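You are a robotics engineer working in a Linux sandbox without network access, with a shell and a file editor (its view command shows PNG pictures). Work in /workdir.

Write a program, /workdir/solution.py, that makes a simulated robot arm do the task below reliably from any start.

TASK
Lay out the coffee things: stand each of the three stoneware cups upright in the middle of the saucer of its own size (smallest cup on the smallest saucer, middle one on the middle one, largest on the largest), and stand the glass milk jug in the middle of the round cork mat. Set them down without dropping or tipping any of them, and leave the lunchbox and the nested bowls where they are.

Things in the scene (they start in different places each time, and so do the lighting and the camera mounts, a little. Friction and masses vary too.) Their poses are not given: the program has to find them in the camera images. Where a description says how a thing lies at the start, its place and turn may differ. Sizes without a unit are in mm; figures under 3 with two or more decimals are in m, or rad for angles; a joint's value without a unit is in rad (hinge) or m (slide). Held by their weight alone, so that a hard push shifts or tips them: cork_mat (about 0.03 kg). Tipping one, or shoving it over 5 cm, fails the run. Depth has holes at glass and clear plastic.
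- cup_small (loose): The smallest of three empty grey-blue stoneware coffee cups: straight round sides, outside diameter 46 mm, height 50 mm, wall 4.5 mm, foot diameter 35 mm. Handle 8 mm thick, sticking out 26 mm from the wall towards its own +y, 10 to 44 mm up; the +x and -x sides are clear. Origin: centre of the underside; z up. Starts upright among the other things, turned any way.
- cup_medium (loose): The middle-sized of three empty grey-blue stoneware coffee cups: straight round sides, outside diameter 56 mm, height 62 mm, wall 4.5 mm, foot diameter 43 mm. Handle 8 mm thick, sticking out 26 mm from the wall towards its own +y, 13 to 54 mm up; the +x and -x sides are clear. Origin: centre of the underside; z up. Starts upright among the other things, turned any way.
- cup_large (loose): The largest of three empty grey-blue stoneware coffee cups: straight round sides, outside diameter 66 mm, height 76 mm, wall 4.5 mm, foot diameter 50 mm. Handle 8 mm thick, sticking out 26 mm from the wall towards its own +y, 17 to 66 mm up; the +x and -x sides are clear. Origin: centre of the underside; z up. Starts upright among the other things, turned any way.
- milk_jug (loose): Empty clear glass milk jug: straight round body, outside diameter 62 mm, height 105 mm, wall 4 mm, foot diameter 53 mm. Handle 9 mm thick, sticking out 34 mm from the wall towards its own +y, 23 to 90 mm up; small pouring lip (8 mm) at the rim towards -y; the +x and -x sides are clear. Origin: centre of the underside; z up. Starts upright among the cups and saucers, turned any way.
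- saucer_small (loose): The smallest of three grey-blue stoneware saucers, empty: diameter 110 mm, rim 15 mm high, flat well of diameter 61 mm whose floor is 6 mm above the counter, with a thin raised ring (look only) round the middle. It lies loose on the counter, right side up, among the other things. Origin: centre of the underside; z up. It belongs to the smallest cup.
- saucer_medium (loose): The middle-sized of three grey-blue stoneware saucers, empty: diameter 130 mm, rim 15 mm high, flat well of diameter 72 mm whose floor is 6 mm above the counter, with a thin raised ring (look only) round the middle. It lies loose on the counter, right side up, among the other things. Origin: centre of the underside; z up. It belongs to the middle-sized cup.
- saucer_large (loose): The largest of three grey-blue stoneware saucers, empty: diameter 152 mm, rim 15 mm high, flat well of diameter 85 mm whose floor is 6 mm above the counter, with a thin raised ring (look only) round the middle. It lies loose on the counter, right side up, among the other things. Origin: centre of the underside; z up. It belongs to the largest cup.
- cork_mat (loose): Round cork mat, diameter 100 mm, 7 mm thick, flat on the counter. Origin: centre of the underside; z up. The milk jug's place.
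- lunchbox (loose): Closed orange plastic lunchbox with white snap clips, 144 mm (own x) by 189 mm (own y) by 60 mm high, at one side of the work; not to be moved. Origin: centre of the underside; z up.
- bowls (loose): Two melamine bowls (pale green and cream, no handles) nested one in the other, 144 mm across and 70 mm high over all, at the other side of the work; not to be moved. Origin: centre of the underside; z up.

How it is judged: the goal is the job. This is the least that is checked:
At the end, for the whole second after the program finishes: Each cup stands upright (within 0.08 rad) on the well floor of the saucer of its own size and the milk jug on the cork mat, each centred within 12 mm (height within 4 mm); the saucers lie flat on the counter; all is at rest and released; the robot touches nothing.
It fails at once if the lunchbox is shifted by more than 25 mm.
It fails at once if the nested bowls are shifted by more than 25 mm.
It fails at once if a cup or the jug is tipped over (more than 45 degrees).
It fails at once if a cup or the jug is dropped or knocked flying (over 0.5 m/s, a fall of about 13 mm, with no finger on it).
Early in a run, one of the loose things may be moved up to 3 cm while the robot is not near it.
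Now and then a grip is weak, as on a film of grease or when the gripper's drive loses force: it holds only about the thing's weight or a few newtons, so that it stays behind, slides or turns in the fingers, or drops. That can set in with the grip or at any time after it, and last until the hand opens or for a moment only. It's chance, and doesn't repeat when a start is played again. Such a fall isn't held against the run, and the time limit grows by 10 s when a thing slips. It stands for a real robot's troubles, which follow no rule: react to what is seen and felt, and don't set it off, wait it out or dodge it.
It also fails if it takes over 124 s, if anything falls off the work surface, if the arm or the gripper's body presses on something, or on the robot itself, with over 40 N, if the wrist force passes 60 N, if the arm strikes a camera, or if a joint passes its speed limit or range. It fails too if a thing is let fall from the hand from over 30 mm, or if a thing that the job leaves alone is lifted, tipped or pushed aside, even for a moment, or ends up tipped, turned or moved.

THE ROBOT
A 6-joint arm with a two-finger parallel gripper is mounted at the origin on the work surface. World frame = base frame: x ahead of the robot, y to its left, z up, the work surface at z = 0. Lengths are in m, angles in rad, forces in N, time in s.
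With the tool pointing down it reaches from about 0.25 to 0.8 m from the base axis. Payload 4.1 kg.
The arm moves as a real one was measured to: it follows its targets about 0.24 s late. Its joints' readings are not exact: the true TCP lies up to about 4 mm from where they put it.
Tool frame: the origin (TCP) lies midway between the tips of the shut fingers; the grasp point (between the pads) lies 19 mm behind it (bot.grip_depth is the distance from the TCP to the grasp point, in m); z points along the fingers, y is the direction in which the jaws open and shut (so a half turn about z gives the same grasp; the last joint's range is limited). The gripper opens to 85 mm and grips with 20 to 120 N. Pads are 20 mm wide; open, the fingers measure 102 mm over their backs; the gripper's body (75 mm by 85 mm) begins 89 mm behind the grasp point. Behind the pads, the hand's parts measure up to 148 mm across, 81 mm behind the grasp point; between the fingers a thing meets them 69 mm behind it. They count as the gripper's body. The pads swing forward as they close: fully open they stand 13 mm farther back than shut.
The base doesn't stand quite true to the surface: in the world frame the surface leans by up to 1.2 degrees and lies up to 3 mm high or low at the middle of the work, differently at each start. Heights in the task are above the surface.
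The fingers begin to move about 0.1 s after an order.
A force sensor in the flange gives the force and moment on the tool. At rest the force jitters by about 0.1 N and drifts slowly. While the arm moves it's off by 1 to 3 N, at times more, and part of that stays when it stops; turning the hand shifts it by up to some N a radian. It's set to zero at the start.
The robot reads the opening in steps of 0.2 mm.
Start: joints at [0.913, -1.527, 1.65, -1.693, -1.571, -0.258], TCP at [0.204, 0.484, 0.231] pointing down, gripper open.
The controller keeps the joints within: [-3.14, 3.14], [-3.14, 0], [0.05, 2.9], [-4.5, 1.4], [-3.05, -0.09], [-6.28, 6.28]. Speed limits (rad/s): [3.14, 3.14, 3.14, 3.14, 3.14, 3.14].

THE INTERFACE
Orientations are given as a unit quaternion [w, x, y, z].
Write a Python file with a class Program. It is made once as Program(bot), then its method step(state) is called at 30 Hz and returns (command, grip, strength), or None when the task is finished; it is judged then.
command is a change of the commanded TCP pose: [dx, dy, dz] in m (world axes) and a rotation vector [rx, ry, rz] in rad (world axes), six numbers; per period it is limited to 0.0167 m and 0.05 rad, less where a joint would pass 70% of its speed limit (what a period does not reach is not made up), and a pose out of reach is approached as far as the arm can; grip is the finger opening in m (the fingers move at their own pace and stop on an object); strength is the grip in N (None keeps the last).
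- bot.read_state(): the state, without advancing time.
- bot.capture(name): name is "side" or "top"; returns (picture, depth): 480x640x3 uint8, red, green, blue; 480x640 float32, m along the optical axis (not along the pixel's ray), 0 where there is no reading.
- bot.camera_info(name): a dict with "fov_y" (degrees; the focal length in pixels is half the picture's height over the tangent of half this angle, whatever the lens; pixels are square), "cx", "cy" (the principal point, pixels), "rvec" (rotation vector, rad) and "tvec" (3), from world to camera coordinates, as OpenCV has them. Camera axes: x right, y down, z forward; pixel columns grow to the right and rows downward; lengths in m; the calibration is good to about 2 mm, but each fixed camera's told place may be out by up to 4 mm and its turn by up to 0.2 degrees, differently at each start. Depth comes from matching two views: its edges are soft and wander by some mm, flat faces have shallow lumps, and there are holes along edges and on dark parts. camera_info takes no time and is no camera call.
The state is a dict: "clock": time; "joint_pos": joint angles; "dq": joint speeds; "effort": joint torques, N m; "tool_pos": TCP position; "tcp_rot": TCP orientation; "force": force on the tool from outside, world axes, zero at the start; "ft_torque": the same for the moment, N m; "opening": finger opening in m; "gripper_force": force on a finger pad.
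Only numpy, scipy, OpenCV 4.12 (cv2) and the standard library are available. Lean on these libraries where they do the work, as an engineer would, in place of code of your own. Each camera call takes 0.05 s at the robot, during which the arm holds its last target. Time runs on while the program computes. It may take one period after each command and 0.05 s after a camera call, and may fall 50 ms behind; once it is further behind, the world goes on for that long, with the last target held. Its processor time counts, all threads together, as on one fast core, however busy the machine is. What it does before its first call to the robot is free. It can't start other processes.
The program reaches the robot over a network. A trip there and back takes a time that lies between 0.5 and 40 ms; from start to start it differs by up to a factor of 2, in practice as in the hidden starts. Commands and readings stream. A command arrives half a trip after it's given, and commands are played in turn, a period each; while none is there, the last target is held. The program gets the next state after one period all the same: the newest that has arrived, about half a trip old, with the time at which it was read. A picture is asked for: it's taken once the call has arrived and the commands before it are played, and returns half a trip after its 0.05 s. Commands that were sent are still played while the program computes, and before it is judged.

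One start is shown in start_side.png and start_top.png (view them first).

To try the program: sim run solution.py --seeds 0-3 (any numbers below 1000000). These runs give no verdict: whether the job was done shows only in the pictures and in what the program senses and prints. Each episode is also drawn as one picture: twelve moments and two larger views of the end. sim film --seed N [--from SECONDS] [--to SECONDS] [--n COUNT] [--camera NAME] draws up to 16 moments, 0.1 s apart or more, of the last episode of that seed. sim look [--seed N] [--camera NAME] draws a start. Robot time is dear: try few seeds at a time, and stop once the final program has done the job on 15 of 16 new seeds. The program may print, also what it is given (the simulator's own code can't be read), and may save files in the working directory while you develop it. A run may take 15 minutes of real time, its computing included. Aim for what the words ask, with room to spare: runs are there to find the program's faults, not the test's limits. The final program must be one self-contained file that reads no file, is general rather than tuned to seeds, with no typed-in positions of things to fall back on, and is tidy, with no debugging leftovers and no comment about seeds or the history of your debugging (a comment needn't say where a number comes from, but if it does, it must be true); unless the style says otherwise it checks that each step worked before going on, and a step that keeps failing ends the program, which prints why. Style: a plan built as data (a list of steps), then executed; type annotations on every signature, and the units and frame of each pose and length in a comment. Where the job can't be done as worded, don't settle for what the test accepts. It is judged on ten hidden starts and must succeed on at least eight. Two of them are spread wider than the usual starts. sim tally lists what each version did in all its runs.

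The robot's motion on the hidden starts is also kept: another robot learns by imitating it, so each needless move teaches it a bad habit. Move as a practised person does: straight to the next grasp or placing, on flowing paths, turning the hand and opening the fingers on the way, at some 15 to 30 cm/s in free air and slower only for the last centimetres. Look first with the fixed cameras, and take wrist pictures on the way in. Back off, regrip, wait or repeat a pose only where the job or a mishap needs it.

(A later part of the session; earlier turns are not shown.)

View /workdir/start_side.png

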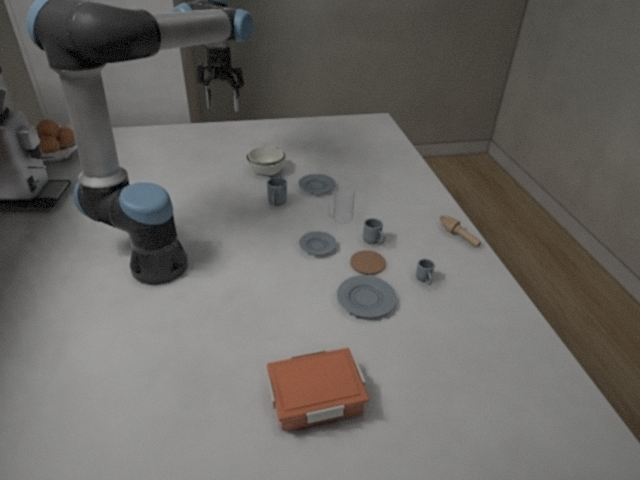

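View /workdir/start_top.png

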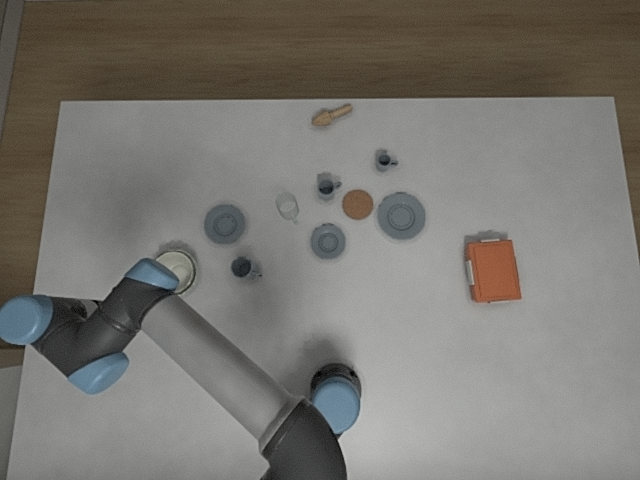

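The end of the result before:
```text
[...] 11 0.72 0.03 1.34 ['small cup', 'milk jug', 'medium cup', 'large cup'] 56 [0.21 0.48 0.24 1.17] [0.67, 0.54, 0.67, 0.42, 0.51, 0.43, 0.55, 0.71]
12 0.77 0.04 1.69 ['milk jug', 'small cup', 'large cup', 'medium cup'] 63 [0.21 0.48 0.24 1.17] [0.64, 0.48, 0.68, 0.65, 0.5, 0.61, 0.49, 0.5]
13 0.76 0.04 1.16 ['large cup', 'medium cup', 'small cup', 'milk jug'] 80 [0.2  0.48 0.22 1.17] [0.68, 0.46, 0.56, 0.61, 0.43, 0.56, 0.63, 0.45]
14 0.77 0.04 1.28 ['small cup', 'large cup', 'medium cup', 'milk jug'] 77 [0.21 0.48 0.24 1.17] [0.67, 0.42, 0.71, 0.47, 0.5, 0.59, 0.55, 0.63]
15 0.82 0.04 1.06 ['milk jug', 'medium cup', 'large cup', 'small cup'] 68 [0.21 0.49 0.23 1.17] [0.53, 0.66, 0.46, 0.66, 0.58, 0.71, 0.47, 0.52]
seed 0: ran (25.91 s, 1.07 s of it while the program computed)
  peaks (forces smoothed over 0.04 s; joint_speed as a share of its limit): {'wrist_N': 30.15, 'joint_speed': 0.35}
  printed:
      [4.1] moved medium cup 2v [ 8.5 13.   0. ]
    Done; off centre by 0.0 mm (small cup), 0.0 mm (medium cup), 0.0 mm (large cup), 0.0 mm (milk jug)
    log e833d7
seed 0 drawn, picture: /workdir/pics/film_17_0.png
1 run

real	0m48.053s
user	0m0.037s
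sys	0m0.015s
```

View /workdir/pics/film_17_0.png

```bash
cd /workdir; cat > dev/tr.py <<'E'
import pickle,sys,numpy as np
np.set_printoptions(precision=1,suppress=True,linewidth=200,floatmode='fixed')
L=pickle.load(open(f'data/r_{sys.argv[1]}.pkl','rb'));a,b=map(float,sys.argv[2:4]);k=int(sys.argv[4]) if len(sys.argv)>4 else 1
for s in L['steps'][::k]:
    if a<s['clock']<b: print(f"{s['clock']:.2f}",s['phase'][0][:2],s['target'][:3]*1e3,s['hand'][:3]*1e3,f"{s['hand'][3]:.2f}",s['force'],(s['ft_torque']*100),f"{s['opening']*1e3:.1f} {s['gripper_force']:.0f} {s['cpu']*1e3:.0f}")
E
python3 dev/tr.py e833d7 2.5 8.6
```

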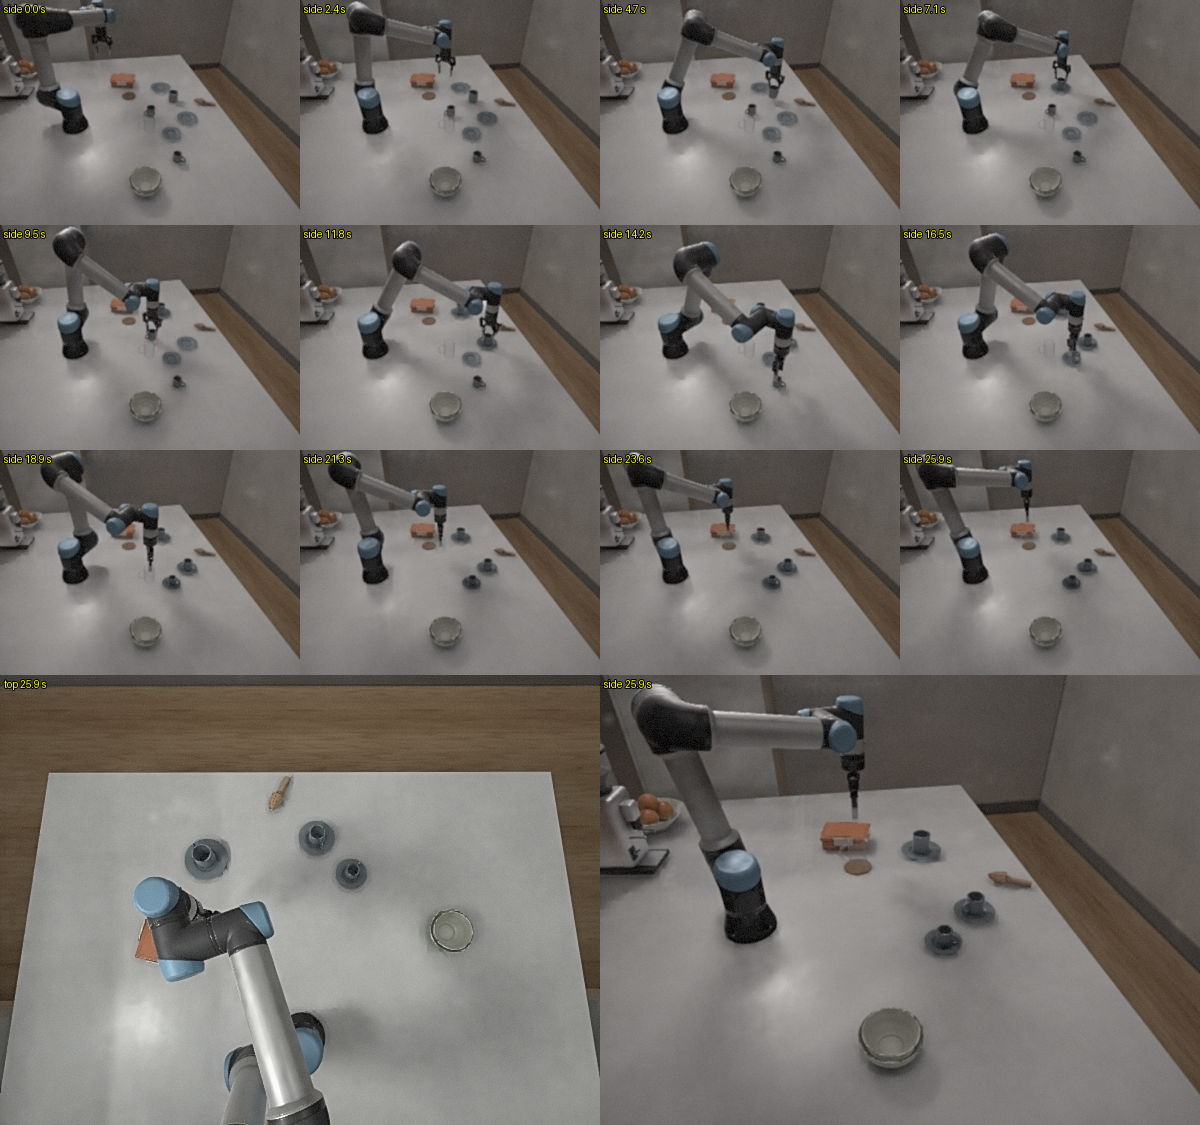

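```text
2.53 pi [559.8 221.3 120.3] [501.6 266.4 135.9] 0.88 [-0.1 -0.6  0.4] [-3.1 -6.0 -1.2] 85.0 0 0
2.57 pi [567.0 215.9 118.5] [508.8 261.0 134.0] 0.87 [ 2.0 -0.7  0.4] [-4.1 -7.6 -1.4] 85.0 0 0
2.60 pi [574.3 210.5 116.6] [516.1 255.6 132.2] 0.86 [ 1.5 -1.1 -0.2] [-5.4 -8.7 -1.1] 85.0 0 0
2.63 pi [581.5 205.1 114.7] [523.3 250.1 130.3] 0.86 [ 1.9 -0.6  0.1] [-5.5 -8.1 -1.4] 85.0 0 0
2.67 pi [588.8 199.6 112.8] [530.6 244.7 128.4] 0.85 [ 1.9 -0.3 -0.3] [-4.2 -7.5 -2.0] 85.0 0 22
2.76 pi [596.0 194.2 110.9] [550.3 230.0 123.4] 0.83 [ 3.7 -0.2 -1.0] [-11.7 -20.2  -1.6] 85.0 0 0
2.79 pi [603.3 188.8 109.0] [556.6 225.1 121.7] 0.83 [ 3.2 -0.9 -0.7] [-13.1 -19.2  -1.9] 85.0 0 0
2.83 pi [610.5 183.4 107.0] [562.2 220.7 120.1] 0.82 [ 2.1 -0.6  0.1] [-9.0 -9.6  0.1] 85.0 0 1
2.86 pi [617.7 178.1 104.9] [567.8 216.5 118.7] 0.82 [ 1.8 -0.7  0.3] [-3.7 -5.2 -1.1] 85.0 0 0
2.89 pi [624.4 173.1 102.8] [573.4 212.3 117.2] 0.81 [ 1.9 -1.3  0.4] [-2.7 -5.0 -0.2] 85.0 0 1
2.92 pi [630.3 168.7 100.8] [579.3 207.9 115.8] 0.81 [ 2.9 -0.7 -0.2] [-2.4 -6.4 -0.4] 85.0 0 0
2.96 pi [635.4 164.9  98.8] [585.4 203.3 114.2] 0.80 [ 1.8 -0.4  0.4] [-3.0 -5.9 -1.1] 85.0 0 0
2.99 pi [639.6 161.8  96.7] [591.8 198.7 112.5] 0.80 [ 1.9 -1.5  0.1] [-4.6 -7.7 -1.8] 85.0 0 0
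3.02 pi [642.9 159.3  94.5] [598.2 193.9 110.8] 0.79 [ 2.4 -1.6  1.0] [-5.8 -8.9 -1.8] 85.0 0 0
3.06 pi [645.0 157.7  92.0] [604.5 189.2 108.9] 0.78 [ 2.9 -0.9  0.6] [ -7.3 -12.5  -1.5] 85.0 0 1
3.09 pi [645.9 157.0  89.1] [610.6 184.6 107.1] 0.78 [2.7 0.1 0.4] [-10.3 -13.8  -3.1] 85.0 0 1
3.12 pi [646.0 157.0  85.3] [616.4 180.2 105.1] 0.78 [ 3.0 -1.2 -0.3] [-11.5 -15.7  -2.3] 85.0 0 0
3.16 pi [646.0 157.0  80.5] [621.8 176.1 103.1] 0.77 [ 2.8 -1.3 -0.5] [-11.6 -19.3  -1.6] 85.0 0 0
3.19 pi [646.0 157.0  75.1] [626.5 172.4 101.0] 0.77 [ 3.2 -2.0  0.4] [-14.1 -20.4  -1.3] 85.0 0 0
3.23 pi [646.0 157.0  70.0] [630.6 169.3  98.7] 0.76 [ 3.3 -2.3  0.8] [-14.1 -20.8  -1.7] 85.0 0 0
3.26 pi [646.0 157.0  65.3] [634.0 166.6  96.1] 0.76 [ 3.6 -1.1  0.6] [-14.5 -19.4  -2.1] 85.0 0 0
3.29 pi [646.0 157.0  61.0] [636.8 164.5  93.1] 0.76 [ 3.1 -1.5  0.3] [-12.9 -17.1  -1.6] 85.0 0 0
3.33 pi [646.0 157.0  57.0] [638.9 162.8  89.8] 0.76 [ 3.6 -1.9  0.4] [-12.2 -16.8  -1.6] 85.0 0 0
3.36 pi [646.0 157.0  53.3] [640.6 161.4  86.1] 0.76 [ 2.7 -2.0  0.2] [-11.4 -15.1  -1.6] 85.0 0 0
3.39 pi [646.0 157.0  50.0] [641.9 160.4  82.2] 0.76 [ 2.6 -1.4  0.6] [ -8.8 -12.9  -2.0] 85.0 0 0
3.42 pi [646.0 157.0  46.9] [642.9 159.6  78.1] 0.76 [ 2.7 -1.4  0.3] [ -9.5 -14.4  -1.7] 85.0 0 0
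3.46 pi [646.0 157.0  44.0] [643.7 159.0  74.0] 0.76 [ 2.7 -0.7  0.6] [ -7.8 -12.3  -2.4] 85.0 0 0
3.49 pi [646.0 157.0  41.4] [644.3 158.5  70.0] 0.76 [ 2.7 -0.6 -0.1] [ -8.4 -10.9  -1.9] 85.0 0 0
3.52 pi [646.0 157.0  39.0] [644.8 158.1  66.0] 0.76 [ 3.3 -1.0 -0.5] [ -7.4 -12.5  -1.1] 85.0 0 0
3.56 pi [646.0 157.0  36.8] [645.1 157.9  62.2] 0.76 [ 3.0 -1.9 -0.2] [ -8.1 -10.8  -1.9] 85.0 0 0
3.59 pi [646.0 157.0  35.5] [645.3 157.7  58.6] 0.75 [ 2.7 -0.7 -0.2] [ -7.3 -11.2  -2.8] 85.0 0 0
3.62 pi [646.0 157.0  34.8] [645.5 157.5  55.2] 0.75 [ 2.6 -1.4 -0.7] [ -8.0 -12.1  -2.3] 85.0 0 0
3.66 pi [646.0 157.0  34.8] [645.7 157.4  51.9] 0.75 [ 2.6 -1.4 -0.4] [ -5.8 -10.7  -2.7] 85.0 0 0
3.69 pi [646.0 157.0  34.8] [645.7 157.3  48.8] 0.75 [ 2.6 -1.3 -0.3] [ -5.7 -10.3  -2.3] 85.0 0 0
3.73 pi [646.0 157.0  34.8] [645.8 157.2  46.1] 0.75 [ 2.1 -1.2 -0.4] [ -6.5 -10.3  -1.2] 85.0 0 1
3.76 pi [646.0 157.0  34.8] [645.8 157.1  43.8] 0.75 [ 2.8 -1.1 -0.1] [-5.6 -9.3 -2.3] 85.0 0 0
3.79 pi [646.0 157.0  34.8] [645.8 157.1  41.8] 0.75 [ 2.8 -1.4 -0.1] [ -7.2 -11.4  -1.5] 85.0 0 0
3.83 pi [646.0 157.0  34.8] [645.9 157.1  40.3] 0.75 [ 2.8 -1.3 -0.1] [ -7.0 -10.3  -1.9] 85.0 0 0
3.86 pi [646.0 157.0  34.8] [645.9 157.1  39.0] 0.75 [ 2.6 -1.3  0.1] [ -7.3 -10.1  -1.1] 85.0 0 0
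3.89 pi [646.0 157.0  34.8] [645.9 157.0  38.0] 0.75 [ 2.8 -1.0 -0.3] [ -6.9 -11.3  -2.5] 85.0 0 0
3.92 pi [646.0 157.0  34.8] [645.9 157.0  37.2] 0.75 [ 2.4 -0.9 -0.2] [-5.2 -9.1 -1.4] 85.0 0 136
4.12 pi [646.0 157.0  34.8] [646.0 157.0  35.3] 0.75 [ 2.4 -0.7  0.9] [-24.4 -31.4  -3.0] 67.9 1 0
4.16 pl [646.0 157.0  35.5] [646.1 157.0  35.3] 0.75 [-1.8 -1.7 22.6] [-13.5 135.1  -0.7] 63.5 27 4
4.19 pl [646.0 157.0  36.8] [646.3 157.1  35.6] 0.75 [ 1.9 -0.6  4.1] [ 2.9 14.0 -1.9] 63.0 36 0
4.22 pl [646.0 157.0  39.2] [646.3 157.1  35.6] 0.75 [ 1.8 -0.7  6.3] [ 0.9 21.4 -3.0] 63.0 36 0
4.26 pl [646.0 157.0  42.6] [646.3 157.1  35.6] 0.75 [ 2.5 -0.7  5.2] [ 0.8  6.7 -1.9] 63.0 36 0
4.29 pl [646.0 157.0  47.0] [646.3 157.1  35.6] 0.75 [ 3.5 -0.4  1.6] [ -0.7 -34.4  -1.1] 63.0 36 0
4.33 pl [646.0 157.0  52.4] [646.1 157.0  35.7] 0.75 [ 2.5 -0.8 -3.0] [ -5.7 -12.2  -2.3] 63.0 35 0
4.36 pl [646.0 157.0  58.7] [645.9 157.0  36.1] 0.75 [ 2.4 -0.9 -3.7] [-6.3 -9.1 -2.0] 63.0 35 0
4.39 pl [646.0 157.0  65.3] [645.7 157.0  37.0] 0.75 [ 2.3 -0.9 -3.5] [-6.3 -8.9 -3.1] 63.0 35 0
4.42 pl [646.0 157.0  71.0] [645.6 157.0  38.6] 0.75 [ 2.5 -0.8 -3.5] [ -6.1 -11.1  -2.3] 63.0 35 0
4.46 pl [646.0 157.0  75.7] [645.6 157.0  41.0] 0.75 [ 3.1 -0.9 -3.6] [ -6.6 -12.2  -2.1] 63.0 35 0
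4.49 pl [645.9 157.6  79.4] [645.7 157.0  44.0] 0.75 [ 2.7 -0.7 -3.8] [ -7.2 -12.3  -2.3] 63.0 35 0
4.53 pl [645.4 159.3  82.3] [645.7 157.0  47.7] 0.75 [ 2.8 -0.5 -3.3] [-6.7 -9.1 -1.4] 63.0 35 0
4.56 pl [644.5 162.7  84.6] [645.8 157.0  51.9] 0.75 [ 3.1 -0.3 -3.5] [ -6.2 -11.0  -1.9] 63.0 35 0
4.59 pl [643.3 167.3  86.3] [645.9 157.0  56.3] 0.75 [ 3.0 -1.1 -3.1] [ -8.0 -11.0  -1.5] 63.0 35 0
4.62 pl [641.8 173.1  87.5] [646.0 157.3  60.7] 0.75 [ 3.0 -1.8 -2.4] [-10.9 -12.8  -1.9] 63.0 35 0
4.66 pl [640.1 179.9  88.4] [646.0 157.7  64.9] 0.75 [ 3.1 -2.0 -2.3] [-17.1 -13.7  -2.1] 63.0 35 0
4.69 pl [638.1 187.7  89.0] [645.8 158.5  68.8] 0.75 [ 2.7 -2.4 -1.8] [-21.3 -15.2  -2.3] 63.0 35 0
4.72 pl [635.8 196.4  89.4] [645.4 160.1  72.3] 0.75 [ 3.1 -2.1 -2.2] [-23.8 -15.1  -1.1] 63.0 35 0
4.76 pl [633.5 205.3  89.7] [644.9 162.3  75.4] 0.75 [ 3.0 -2.7 -2.3] [-26.7 -16.2  -2.2] 63.0 35 0
4.79 pl [631.2 214.2  89.9] [644.1 165.5  78.1] 0.75 [ 2.7 -2.5 -2.4] [-27.0 -14.0  -0.9] 63.0 35 1
4.83 pl [628.9 223.1  89.9] [643.1 169.5  80.4] 0.75 [ 3.1 -2.4 -2.6] [-26.6 -15.8  -1.9] 63.0 35 0
4.86 pl [626.6 232.1  90.0] [641.8 174.3  82.3] 0.75 [ 3.2 -2.9 -2.4] [-25.3 -16.0  -1.3] 63.0 35 0
4.89 pl [624.3 241.0  90.0] [640.4 180.0  83.9] 0.75 [ 3.2 -2.2 -2.0] [-20.8 -14.4  -3.1] 63.0 35 0
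4.92 pl [622.0 249.9  89.9] [638.9 186.4  85.1] 0.75 [ 3.1 -1.8 -2.0] [-19.3 -14.1  -1.2] 63.0 35 0
4.96 pl [619.7 258.8  89.8] [637.1 193.3  86.2] 0.75 [ 2.8 -1.9 -1.9] [-16.8 -12.8  -2.3] 63.0 35 0
4.99 pl [617.4 267.7  89.7] [635.3 200.6  87.0] 0.75 [ 3.7 -1.8 -2.0] [-15.0 -11.9  -2.0] 63.0 35 1
5.03 pl [615.1 276.7  89.6] [633.3 208.4  87.6] 0.75 [ 3.1 -1.8 -2.3] [-13.5 -11.8  -1.7] 63.0 35 1
5.06 pl [612.8 285.6  89.3] [631.3 216.4  88.1] 0.75 [ 2.9 -2.2 -2.9] [-12.3 -14.2  -1.5] 63.0 35 0
5.09 pl [610.6 294.1  89.0] [629.2 224.6  88.5] 0.75 [ 2.4 -1.4 -3.1] [-11.5 -12.0  -1.3] 63.0 35 0
5.12 pl [608.5 301.9  88.6] [627.1 233.0  88.7] 0.75 [ 1.6 -1.6 -2.9] [-10.2 -12.9  -1.6] 63.0 35 20
5.22 pl [606.7 309.1  88.1] [621.2 256.3  89.0] 0.75 [ 3.4 -0.9 -2.0] [11.8 -9.0 -1.3] 63.0 35 0
5.25 pl [605.0 315.7  87.4] [619.2 263.9  89.0] 0.75 [ 2.1 -1.6 -2.0] [12.7 -4.0 -2.8] 63.0 35 0
5.28 pl [603.4 321.8  86.4] [617.3 270.6  89.0] 0.75 [ 3.1 -1.3 -2.7] [ 0.6 -9.2 -2.4] 63.0 35 0
5.32 pl [602.1 327.0  85.0] [615.6 277.1  88.9] 0.75 [ 2.8 -1.3 -3.2] [ -6.2 -11.0  -1.6] 63.0 35 0
5.35 pl [601.0 330.9  83.0] [613.9 283.4  88.7] 0.75 [ 3.0 -1.1 -1.3] [ -6.2 -11.1  -1.1] 63.0 35 0
5.38 pl [600.4 333.5  80.5] [612.3 289.7  88.4] 0.75 [ 2.8 -0.8 -2.1] [ -4.2 -11.5  -3.7] 63.0 35 0
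5.42 pl [600.1 334.7  77.1] [610.6 296.0  88.0] 0.75 [ 2.3 -0.7 -2.9] [ -3.7 -10.2  -1.9] 63.0 35 0
5.45 pl [600.0 335.0  72.7] [609.1 302.1  87.5] 0.75 [ 2.4 -0.7 -1.7] [ 3.0 -9.9 -2.9] 63.0 35 0
5.48 pl [600.0 335.0  68.6] [607.6 307.8  86.6] 0.75 [ 2.5 -1.0 -2.0] [ 3.9 -8.1 -2.3] 63.0 35 1
5.52 pl [600.0 335.0  64.9] [606.2 313.0  85.5] 0.75 [ 2.0 -1.1 -1.0] [ 6.4 -7.6 -2.4] 63.0 35 0
5.55 pl [600.0 335.0  61.4] [605.0 317.5  83.9] 0.75 [ 2.5  0.2 -0.7] [10.3 -7.1 -1.7] 63.0 35 0
5.58 pl [600.0 335.0  58.2] [603.9 321.3  81.9] 0.76 [ 2.1 -0.4 -1.4] [ 8.7 -6.0 -2.9] 63.0 35 0
5.62 pl [600.0 335.0  55.2] [603.1 324.3  79.5] 0.76 [ 2.1 -0.1 -1.5] [ 6.6 -6.8 -2.3] 63.0 35 0
5.65 pl [600.0 335.0  52.5] [602.4 326.8  76.8] 0.76 [ 2.1 -0.5 -1.5] [ 5.2 -8.5 -2.4] 63.0 35 0
5.68 pl [600.0 335.0  50.0] [601.8 328.7  73.8] 0.75 [ 2.8 -0.6 -1.7] [ 1.9 -7.4 -0.8] 63.0 35 0
5.72 pl [600.0 335.0  47.7] [601.3 330.1  70.8] 0.75 [ 3.0 -1.0 -2.0] [ -0.4 -11.1  -3.4] 63.0 35 0
5.75 pl [600.0 335.0  45.8] [601.0 331.3  67.7] 0.75 [ 2.8 -0.9 -2.0] [ 0.5 -9.7 -2.6] 63.0 35 0
5.78 pl [600.0 335.0  44.8] [600.8 332.2  64.7] 0.75 [ 2.8 -1.4 -2.0] [-0.5 -8.6 -1.8] 63.0 35 0
5.82 pl [600.0 335.0  44.3] [600.6 332.8  61.7] 0.75 [ 2.8 -0.9 -2.1] [-2.9 -9.5 -1.7] 63.0 35 0
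5.85 pl [600.0 335.0  43.8] [600.4 333.4  58.9] 0.75 [ 2.9 -1.0 -2.6] [ -2.2 -12.2  -2.9] 63.0 35 0
5.88 pl [600.0 335.0  43.3] [600.3 333.7  56.2] 0.75 [ 2.8 -1.5 -2.0] [ -5.6 -12.0  -1.9] 63.0 35 0
5.92 pl [600.0 335.0  42.8] [600.1 334.0  53.8] 0.75 [ 3.0 -1.4 -2.4] [ -5.9 -10.8  -2.1] 63.0 35 0
5.95 pl [600.0 335.0  42.3] [600.0 334.2  51.8] 0.75 [ 3.3 -1.1 -2.5] [ -5.6 -11.3  -2.0] 63.0 35 0
5.98 pl [600.0 335.0  41.8] [600.0 334.4  50.0] 0.75 [ 2.7 -0.7 -2.1] [ -4.5 -10.0  -1.9] 63.0 35 0
6.02 pl [600.0 335.0  41.3] [600.0 334.5  48.5] 0.75 [ 2.5 -0.5 -2.5] [ -4.7 -10.2  -1.7] 63.0 35 0
6.05 pl [600.0 335.0  40.8] [599.9 334.6  47.2] 0.75 [ 2.5 -1.0 -2.3] [-4.0 -9.9 -2.2] 63.0 35 0
6.08 pl [600.0 335.0  40.3] [599.9 334.7  46.1] 0.75 [ 2.7 -0.5 -2.8] [ -4.6 -10.9  -1.9] 63.0 35 0
6.12 pl [600.0 335.0  39.8] [599.9 334.8  45.1] 0.75 [ 2.6 -0.8 -2.6] [ -5.1 -10.4  -1.6] 63.0 35 0
6.15 pl [600.0 335.0  39.3] [599.9 334.8  44.2] 0.75 [ 2.9 -0.9 -2.3] [ -4.6 -10.3  -1.4] 63.0 35 0
6.18 pl [600.0 335.0  38.8] [599.9 334.8  43.5] 0.75 [ 2.7 -1.1 -2.0] [ -6.5 -11.3  -2.3] 63.0 35 0
6.22 pl [600.0 335.0  38.3] [599.8 334.9  42.7] 0.75 [ 2.8 -1.6 -2.2] [ -6.5 -12.3  -2.3] 63.0 35 0
6.25 pl [600.0 335.0  37.8] [599.8 334.9  42.1] 0.75 [ 2.5 -1.1 -2.3] [ -4.7 -10.8  -1.2] 63.0 35 0
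6.28 pl [600.0 335.0  37.3] [599.8 334.9  41.5] 0.75 [ 2.3 -1.0 -2.5] [ -5.7 -11.5  -3.1] 63.0 35 0
6.32 pl [600.0 335.0  41.1] [600.0 335.0  41.1] 0.75 [ 1.9 -1.9  7.0] [-18.7  21.4  -0.3] 63.0 36 0
6.35 pl [600.0 335.0  41.1] [600.2 335.1  41.0] 0.75 [-0.1 -2.3 13.6] [-28.9  87.5   1.5] 63.0 37 0
6.38 pl [600.0 335.0  41.1] [600.5 335.2  41.0] 0.75 [-0.2 -2.5 16.7] [-29.1 105.2   1.7] 63.0 37 0
6.42 pl [600.0 335.0  41.1] [600.6 335.2  41.0] 0.75 [-0.1 -2.4 15.5] [-27.6 102.5   1.8] 63.0 37 0
6.45 pl [600.0 335.0  41.1] [600.5 335.2  40.8] 0.75 [ 2.6 -1.2 -0.6] [-9.9 -9.4 -1.3] 65.5 0 0
6.48 pl [600.0 335.0  41.1] [600.1 335.1  40.3] 0.75 [ 2.4 -1.0 -0.0] [-5.1 -8.0 -0.9] 70.4 0 85
6.69 pi [600.0 335.0  41.8] [600.0 335.0  40.8] 0.75 [ 2.7 -0.8  0.2] [-5.6 -9.9 -2.0] 85.0 0 5
6.72 pi [600.0 335.0  43.1] [600.0 335.0  40.9] 0.75 [ 3.0 -1.0  0.2] [-4.8 -9.2 -2.2] 85.0 0 0
6.76 pi [600.0 335.0  45.6] [600.0 335.0  40.9] 0.75 [ 2.6 -0.8  0.2] [-4.5 -9.5 -1.7] 85.0 0 0
6.79 pi [600.0 335.0  49.1] [600.0 335.0  41.0] 0.75 [ 2.6 -0.8 -0.1] [-5.6 -9.5 -1.2] 85.0 0 0
6.83 pi [600.0 335.0  53.5] [599.9 335.0  41.1] 0.75 [ 2.8 -0.8 -0.1] [-4.6 -9.9 -1.6] 85.0 0 1
6.86 pi [600.0 335.0  59.0] [599.9 335.0  41.5] 0.75 [ 2.4 -0.8 -0.4] [ -5.2 -10.1  -1.5] 85.0 0 0
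6.89 pi [600.0 335.0  65.5] [599.9 335.0  42.2] 0.75 [ 2.7 -1.1  0.1] [ -5.0 -10.4  -2.1] 85.0 0 0
6.92 pi [600.0 335.0  72.8] [599.9 334.9  43.4] 0.75 [ 2.4 -0.6 -0.6] [-5.8 -9.5 -2.3] 85.0 0 0
6.96 pi [600.0 335.0  79.6] [599.9 334.9  45.1] 0.75 [ 2.3 -1.2 -0.9] [-7.5 -9.0 -2.4] 85.0 0 1
6.99 pi [600.0 335.0  85.4] [599.9 334.9  47.6] 0.75 [ 3.0 -1.1 -1.1] [ -6.3 -10.1  -3.1] 85.0 0 0
7.03 pi [600.0 335.0  90.1] [599.9 334.9  50.7] 0.75 [ 2.8 -1.5 -1.4] [ -7.3 -11.2  -2.6] 85.0 0 0
7.06 pi [600.0 335.0  93.9] [599.9 334.9  54.6] 0.75 [ 2.4 -0.9 -0.7] [-5.8 -8.7 -2.1] 85.0 0 0
7.09 pi [599.7 334.4  96.7] [600.0 335.0  59.1] 0.75 [ 2.1 -0.6 -0.4] [ -5.1 -10.1  -2.3] 85.0 0 1
7.12 pi [598.9 332.5  98.8] [600.1 335.0  63.9] 0.75 [ 2.3 -0.9  0.3] [-5.0 -8.8 -2.0] 85.0 0 0
7.16 pi [597.5 329.2 100.2] [600.2 335.1  68.9] 0.75 [ 3.1 -0.3  0.8] [ -6.8 -11.4  -1.1] 85.0 0 0
7.19 pi [595.6 324.8 101.1] [600.3 335.1  73.7] 0.75 [ 2.9 -0.6  0.4] [ -4.5 -12.8  -1.5] 85.0 0 0
7.22 pi [593.2 319.4 101.5] [600.3 334.9  78.3] 0.75 [ 3.0 -0.7  0.1] [ -2.3 -12.1  -2.1] 85.0 0 1
7.26 pi [590.5 313.0 101.7] [600.1 334.5  82.5] 0.75 [ 2.7 -0.2  0.1] [  1.7 -14.2  -2.0] 85.0 0 0
7.29 pi [587.4 305.8 101.6] [599.7 333.5  86.1] 0.75 [ 2.4 -0.5 -0.1] [  3.1 -13.0  -2.7] 85.0 0 0
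7.33 pi [583.8 297.7 101.3] [599.0 332.0  89.3] 0.75 [ 3.5 -0.0  0.3] [  3.5 -14.8  -1.6] 85.0 0 0
7.36 pi [580.1 289.1 100.9] [598.0 329.8  91.9] 0.75 [3.3 0.0 0.4] [  6.9 -14.8  -2.2] 85.0 0 0
7.39 pi [576.4 280.6 100.5] [596.7 326.7  94.1] 0.75 [3.0 0.3 1.1] [  5.9 -15.9  -1.1] 85.0 0 0
7.42 pi [572.8 272.1 100.0] [595.1 322.9  95.9] 0.75 [2.7 0.5 0.1] [  6.8 -16.5  -1.1] 85.0 0 1
7.46 pi [569.1 263.5  99.5] [593.1 318.2  97.2] 0.75 [2.9 0.8 0.5] [  6.5 -15.2  -2.1] 85.0 0 0
7.49 pi [565.4 255.0  99.0] [590.9 312.8  98.2] 0.75 [2.9 0.5 1.0] [  7.2 -14.0  -2.9] 85.0 0 1
7.53 pi [561.7 246.5  98.5] [588.4 306.7  98.9] 0.75 [3.3 0.1 0.0] [  2.1 -14.3  -1.2] 82.8 0 0
7.56 pi [558.0 238.0  97.9] [585.7 300.1  99.3] 0.75 [ 3.3 -0.0  0.1] [  1.9 -12.5  -2.1] 82.1 0 0
7.59 pi [554.3 229.4  97.4] [582.7 293.0  99.6] 0.75 [ 3.0 -0.3 -0.1] [ -0.5 -12.8  -1.2] 81.9 0 0
7.62 pi [550.6 220.9  96.9] [579.7 285.6  99.7] 0.75 [ 2.5 -0.3 -0.9] [ -0.6 -13.5  -1.6] 81.9 0 0
7.66 pi [546.9 212.4  96.4] [576.5 277.9  99.7] 0.75 [ 2.6 -0.6 -0.1] [ -2.0 -12.0  -3.4] 81.9 0 0
7.69 pi [543.2 203.8  95.9] [573.2 270.0  99.5] 0.75 [ 2.6 -0.2  0.3] [ -2.8 -11.6  -2.8] 81.9 0 0
7.72 pi [539.5 195.3  95.5] [569.8 262.0  99.3] 0.75 [ 2.2 -0.2 -0.6] [ -3.7 -10.9  -1.2] 81.9 0 0
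7.76 pi [535.8 186.8  95.0] [566.3 253.8  99.0] 0.75 [ 2.6 -0.2  0.5] [ -3.6 -11.4  -2.1] 81.9 0 0
7.79 pi [532.1 178.2  94.5] [562.8 245.5  98.7] 0.75 [ 2.9 -0.3  0.1] [ -4.7 -11.5  -1.9] 81.9 0 0
7.83 pi [528.4 169.7  94.1] [559.3 237.2  98.3] 0.75 [ 2.9 -0.1 -0.4] [-5.1 -9.4 -2.6] 81.9 0 0
7.86 pi [524.7 161.2  93.6] [555.7 228.8  97.9] 0.75 [ 3.4 -0.8  0.8] [ -5.1 -10.5  -2.7] 81.9 0 0
7.89 pi [521.1 152.6  93.2] [552.1 220.3  97.5] 0.75 [ 3.4 -0.2  0.3] [ -5.2 -11.0  -2.1] 81.9 0 0
7.92 pi [517.4 144.1  92.7] [548.5 211.8  97.0] 0.75 [ 2.5 -0.0  0.6] [ -7.3 -11.2  -1.9] 81.9 0 0
7.96 pi [513.7 135.6  92.3] [544.8 203.4  96.6] 0.75 [ 2.5 -0.7 -0.1] [ -6.3 -10.4  -2.0] 81.9 0 0
7.99 pi [510.0 127.0  91.8] [541.2 194.8  96.1] 0.75 [ 1.8 -1.4 -0.3] [ -5.0 -11.9  -3.3] 81.9 0 0
8.03 pi [506.3 118.5  91.4] [537.5 186.3  95.7] 0.75 [ 2.7 -0.7 -0.8] [ -4.3 -10.1  -1.0] 81.9 0 33
8.12 pi [502.6 110.0  90.9] [527.4 163.1  94.4] 0.75 [ 1.9 -1.8  0.2] [-21.6  -7.1  -2.7] 81.9 0 0
8.15 pi [498.9 101.5  90.4] [524.1 155.8  94.0] 0.75 [ 1.8 -2.2 -0.1] [-19.2  -7.3  -1.5] 81.9 0 0
8.18 pi [495.2  92.9  89.9] [521.1 149.2  93.6] 0.75 [ 2.7 -0.7  0.1] [-8.1 -8.8 -2.3] 81.9 0 0
8.22 pi [491.5  84.4  89.2] [518.3 142.7  93.3] 0.75 [ 2.2 -0.2  0.2] [ -1.2 -11.6  -2.7] 81.9 0 0
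8.25 pi [487.8  75.9  88.5] [515.3 136.1  92.9] 0.75 [ 3.0 -1.1  0.2] [ -2.9 -10.7  -0.8] 81.9 0 0
8.28 pi [484.3  67.8  87.7] [512.3 129.2  92.4] 0.75 [ 3.2 -0.3 -0.3] [ -0.6 -10.5  -2.2] 81.9 0 0
8.32 pi [481.2  60.6  86.7] [509.2 122.0  92.0] 0.75 [ 2.9 -0.8  0.2] [ -2.6 -11.8  -3.1] 81.9 0 0
8.35 pi [478.5  54.4  85.5] [505.9 114.5  91.6] 0.75 [ 2.3 -1.5  0.5] [ -2.6 -11.3  -2.7] 81.9 0 0
8.38 pi [476.3  49.2  84.1] [502.7 106.8  91.0] 0.75 [ 2.3 -0.7  0.7] [ -3.1 -10.1  -2.0] 81.9 0 0
8.42 pi [474.5  45.1  82.2] [499.3  99.1  90.5] 0.75 [ 2.4 -1.1  0.5] [-7.3 -8.9 -1.2] 81.9 0 0
8.45 pi [473.3  42.2  79.8] [496.0  91.4  89.8] 0.75 [ 2.1 -1.0  0.6] [-8.4 -9.3 -2.4] 81.9 0 0
8.48 pi [472.6  40.8  76.9] [492.8  84.0  89.1] 0.75 [ 2.5 -1.6  0.8] [-12.2  -7.6  -2.2] 81.9 0 0
8.52 pi [472.5  40.5  72.9] [489.8  77.0  88.2] 0.75 [ 1.9 -1.3  0.1] [-15.4  -7.4  -2.0] 81.9 0 0
8.55 pi [472.5  40.5  67.8] [486.9  70.5  87.1] 0.75 [ 2.4 -1.8  0.0] [-15.3  -5.6  -2.3] 81.9 0 0
8.58 pi [472.5  40.5  62.7] [484.3  64.7  85.8] 0.75 [ 2.5 -1.6 -0.3] [-19.7  -5.5  -2.1] 81.9 0 0
```

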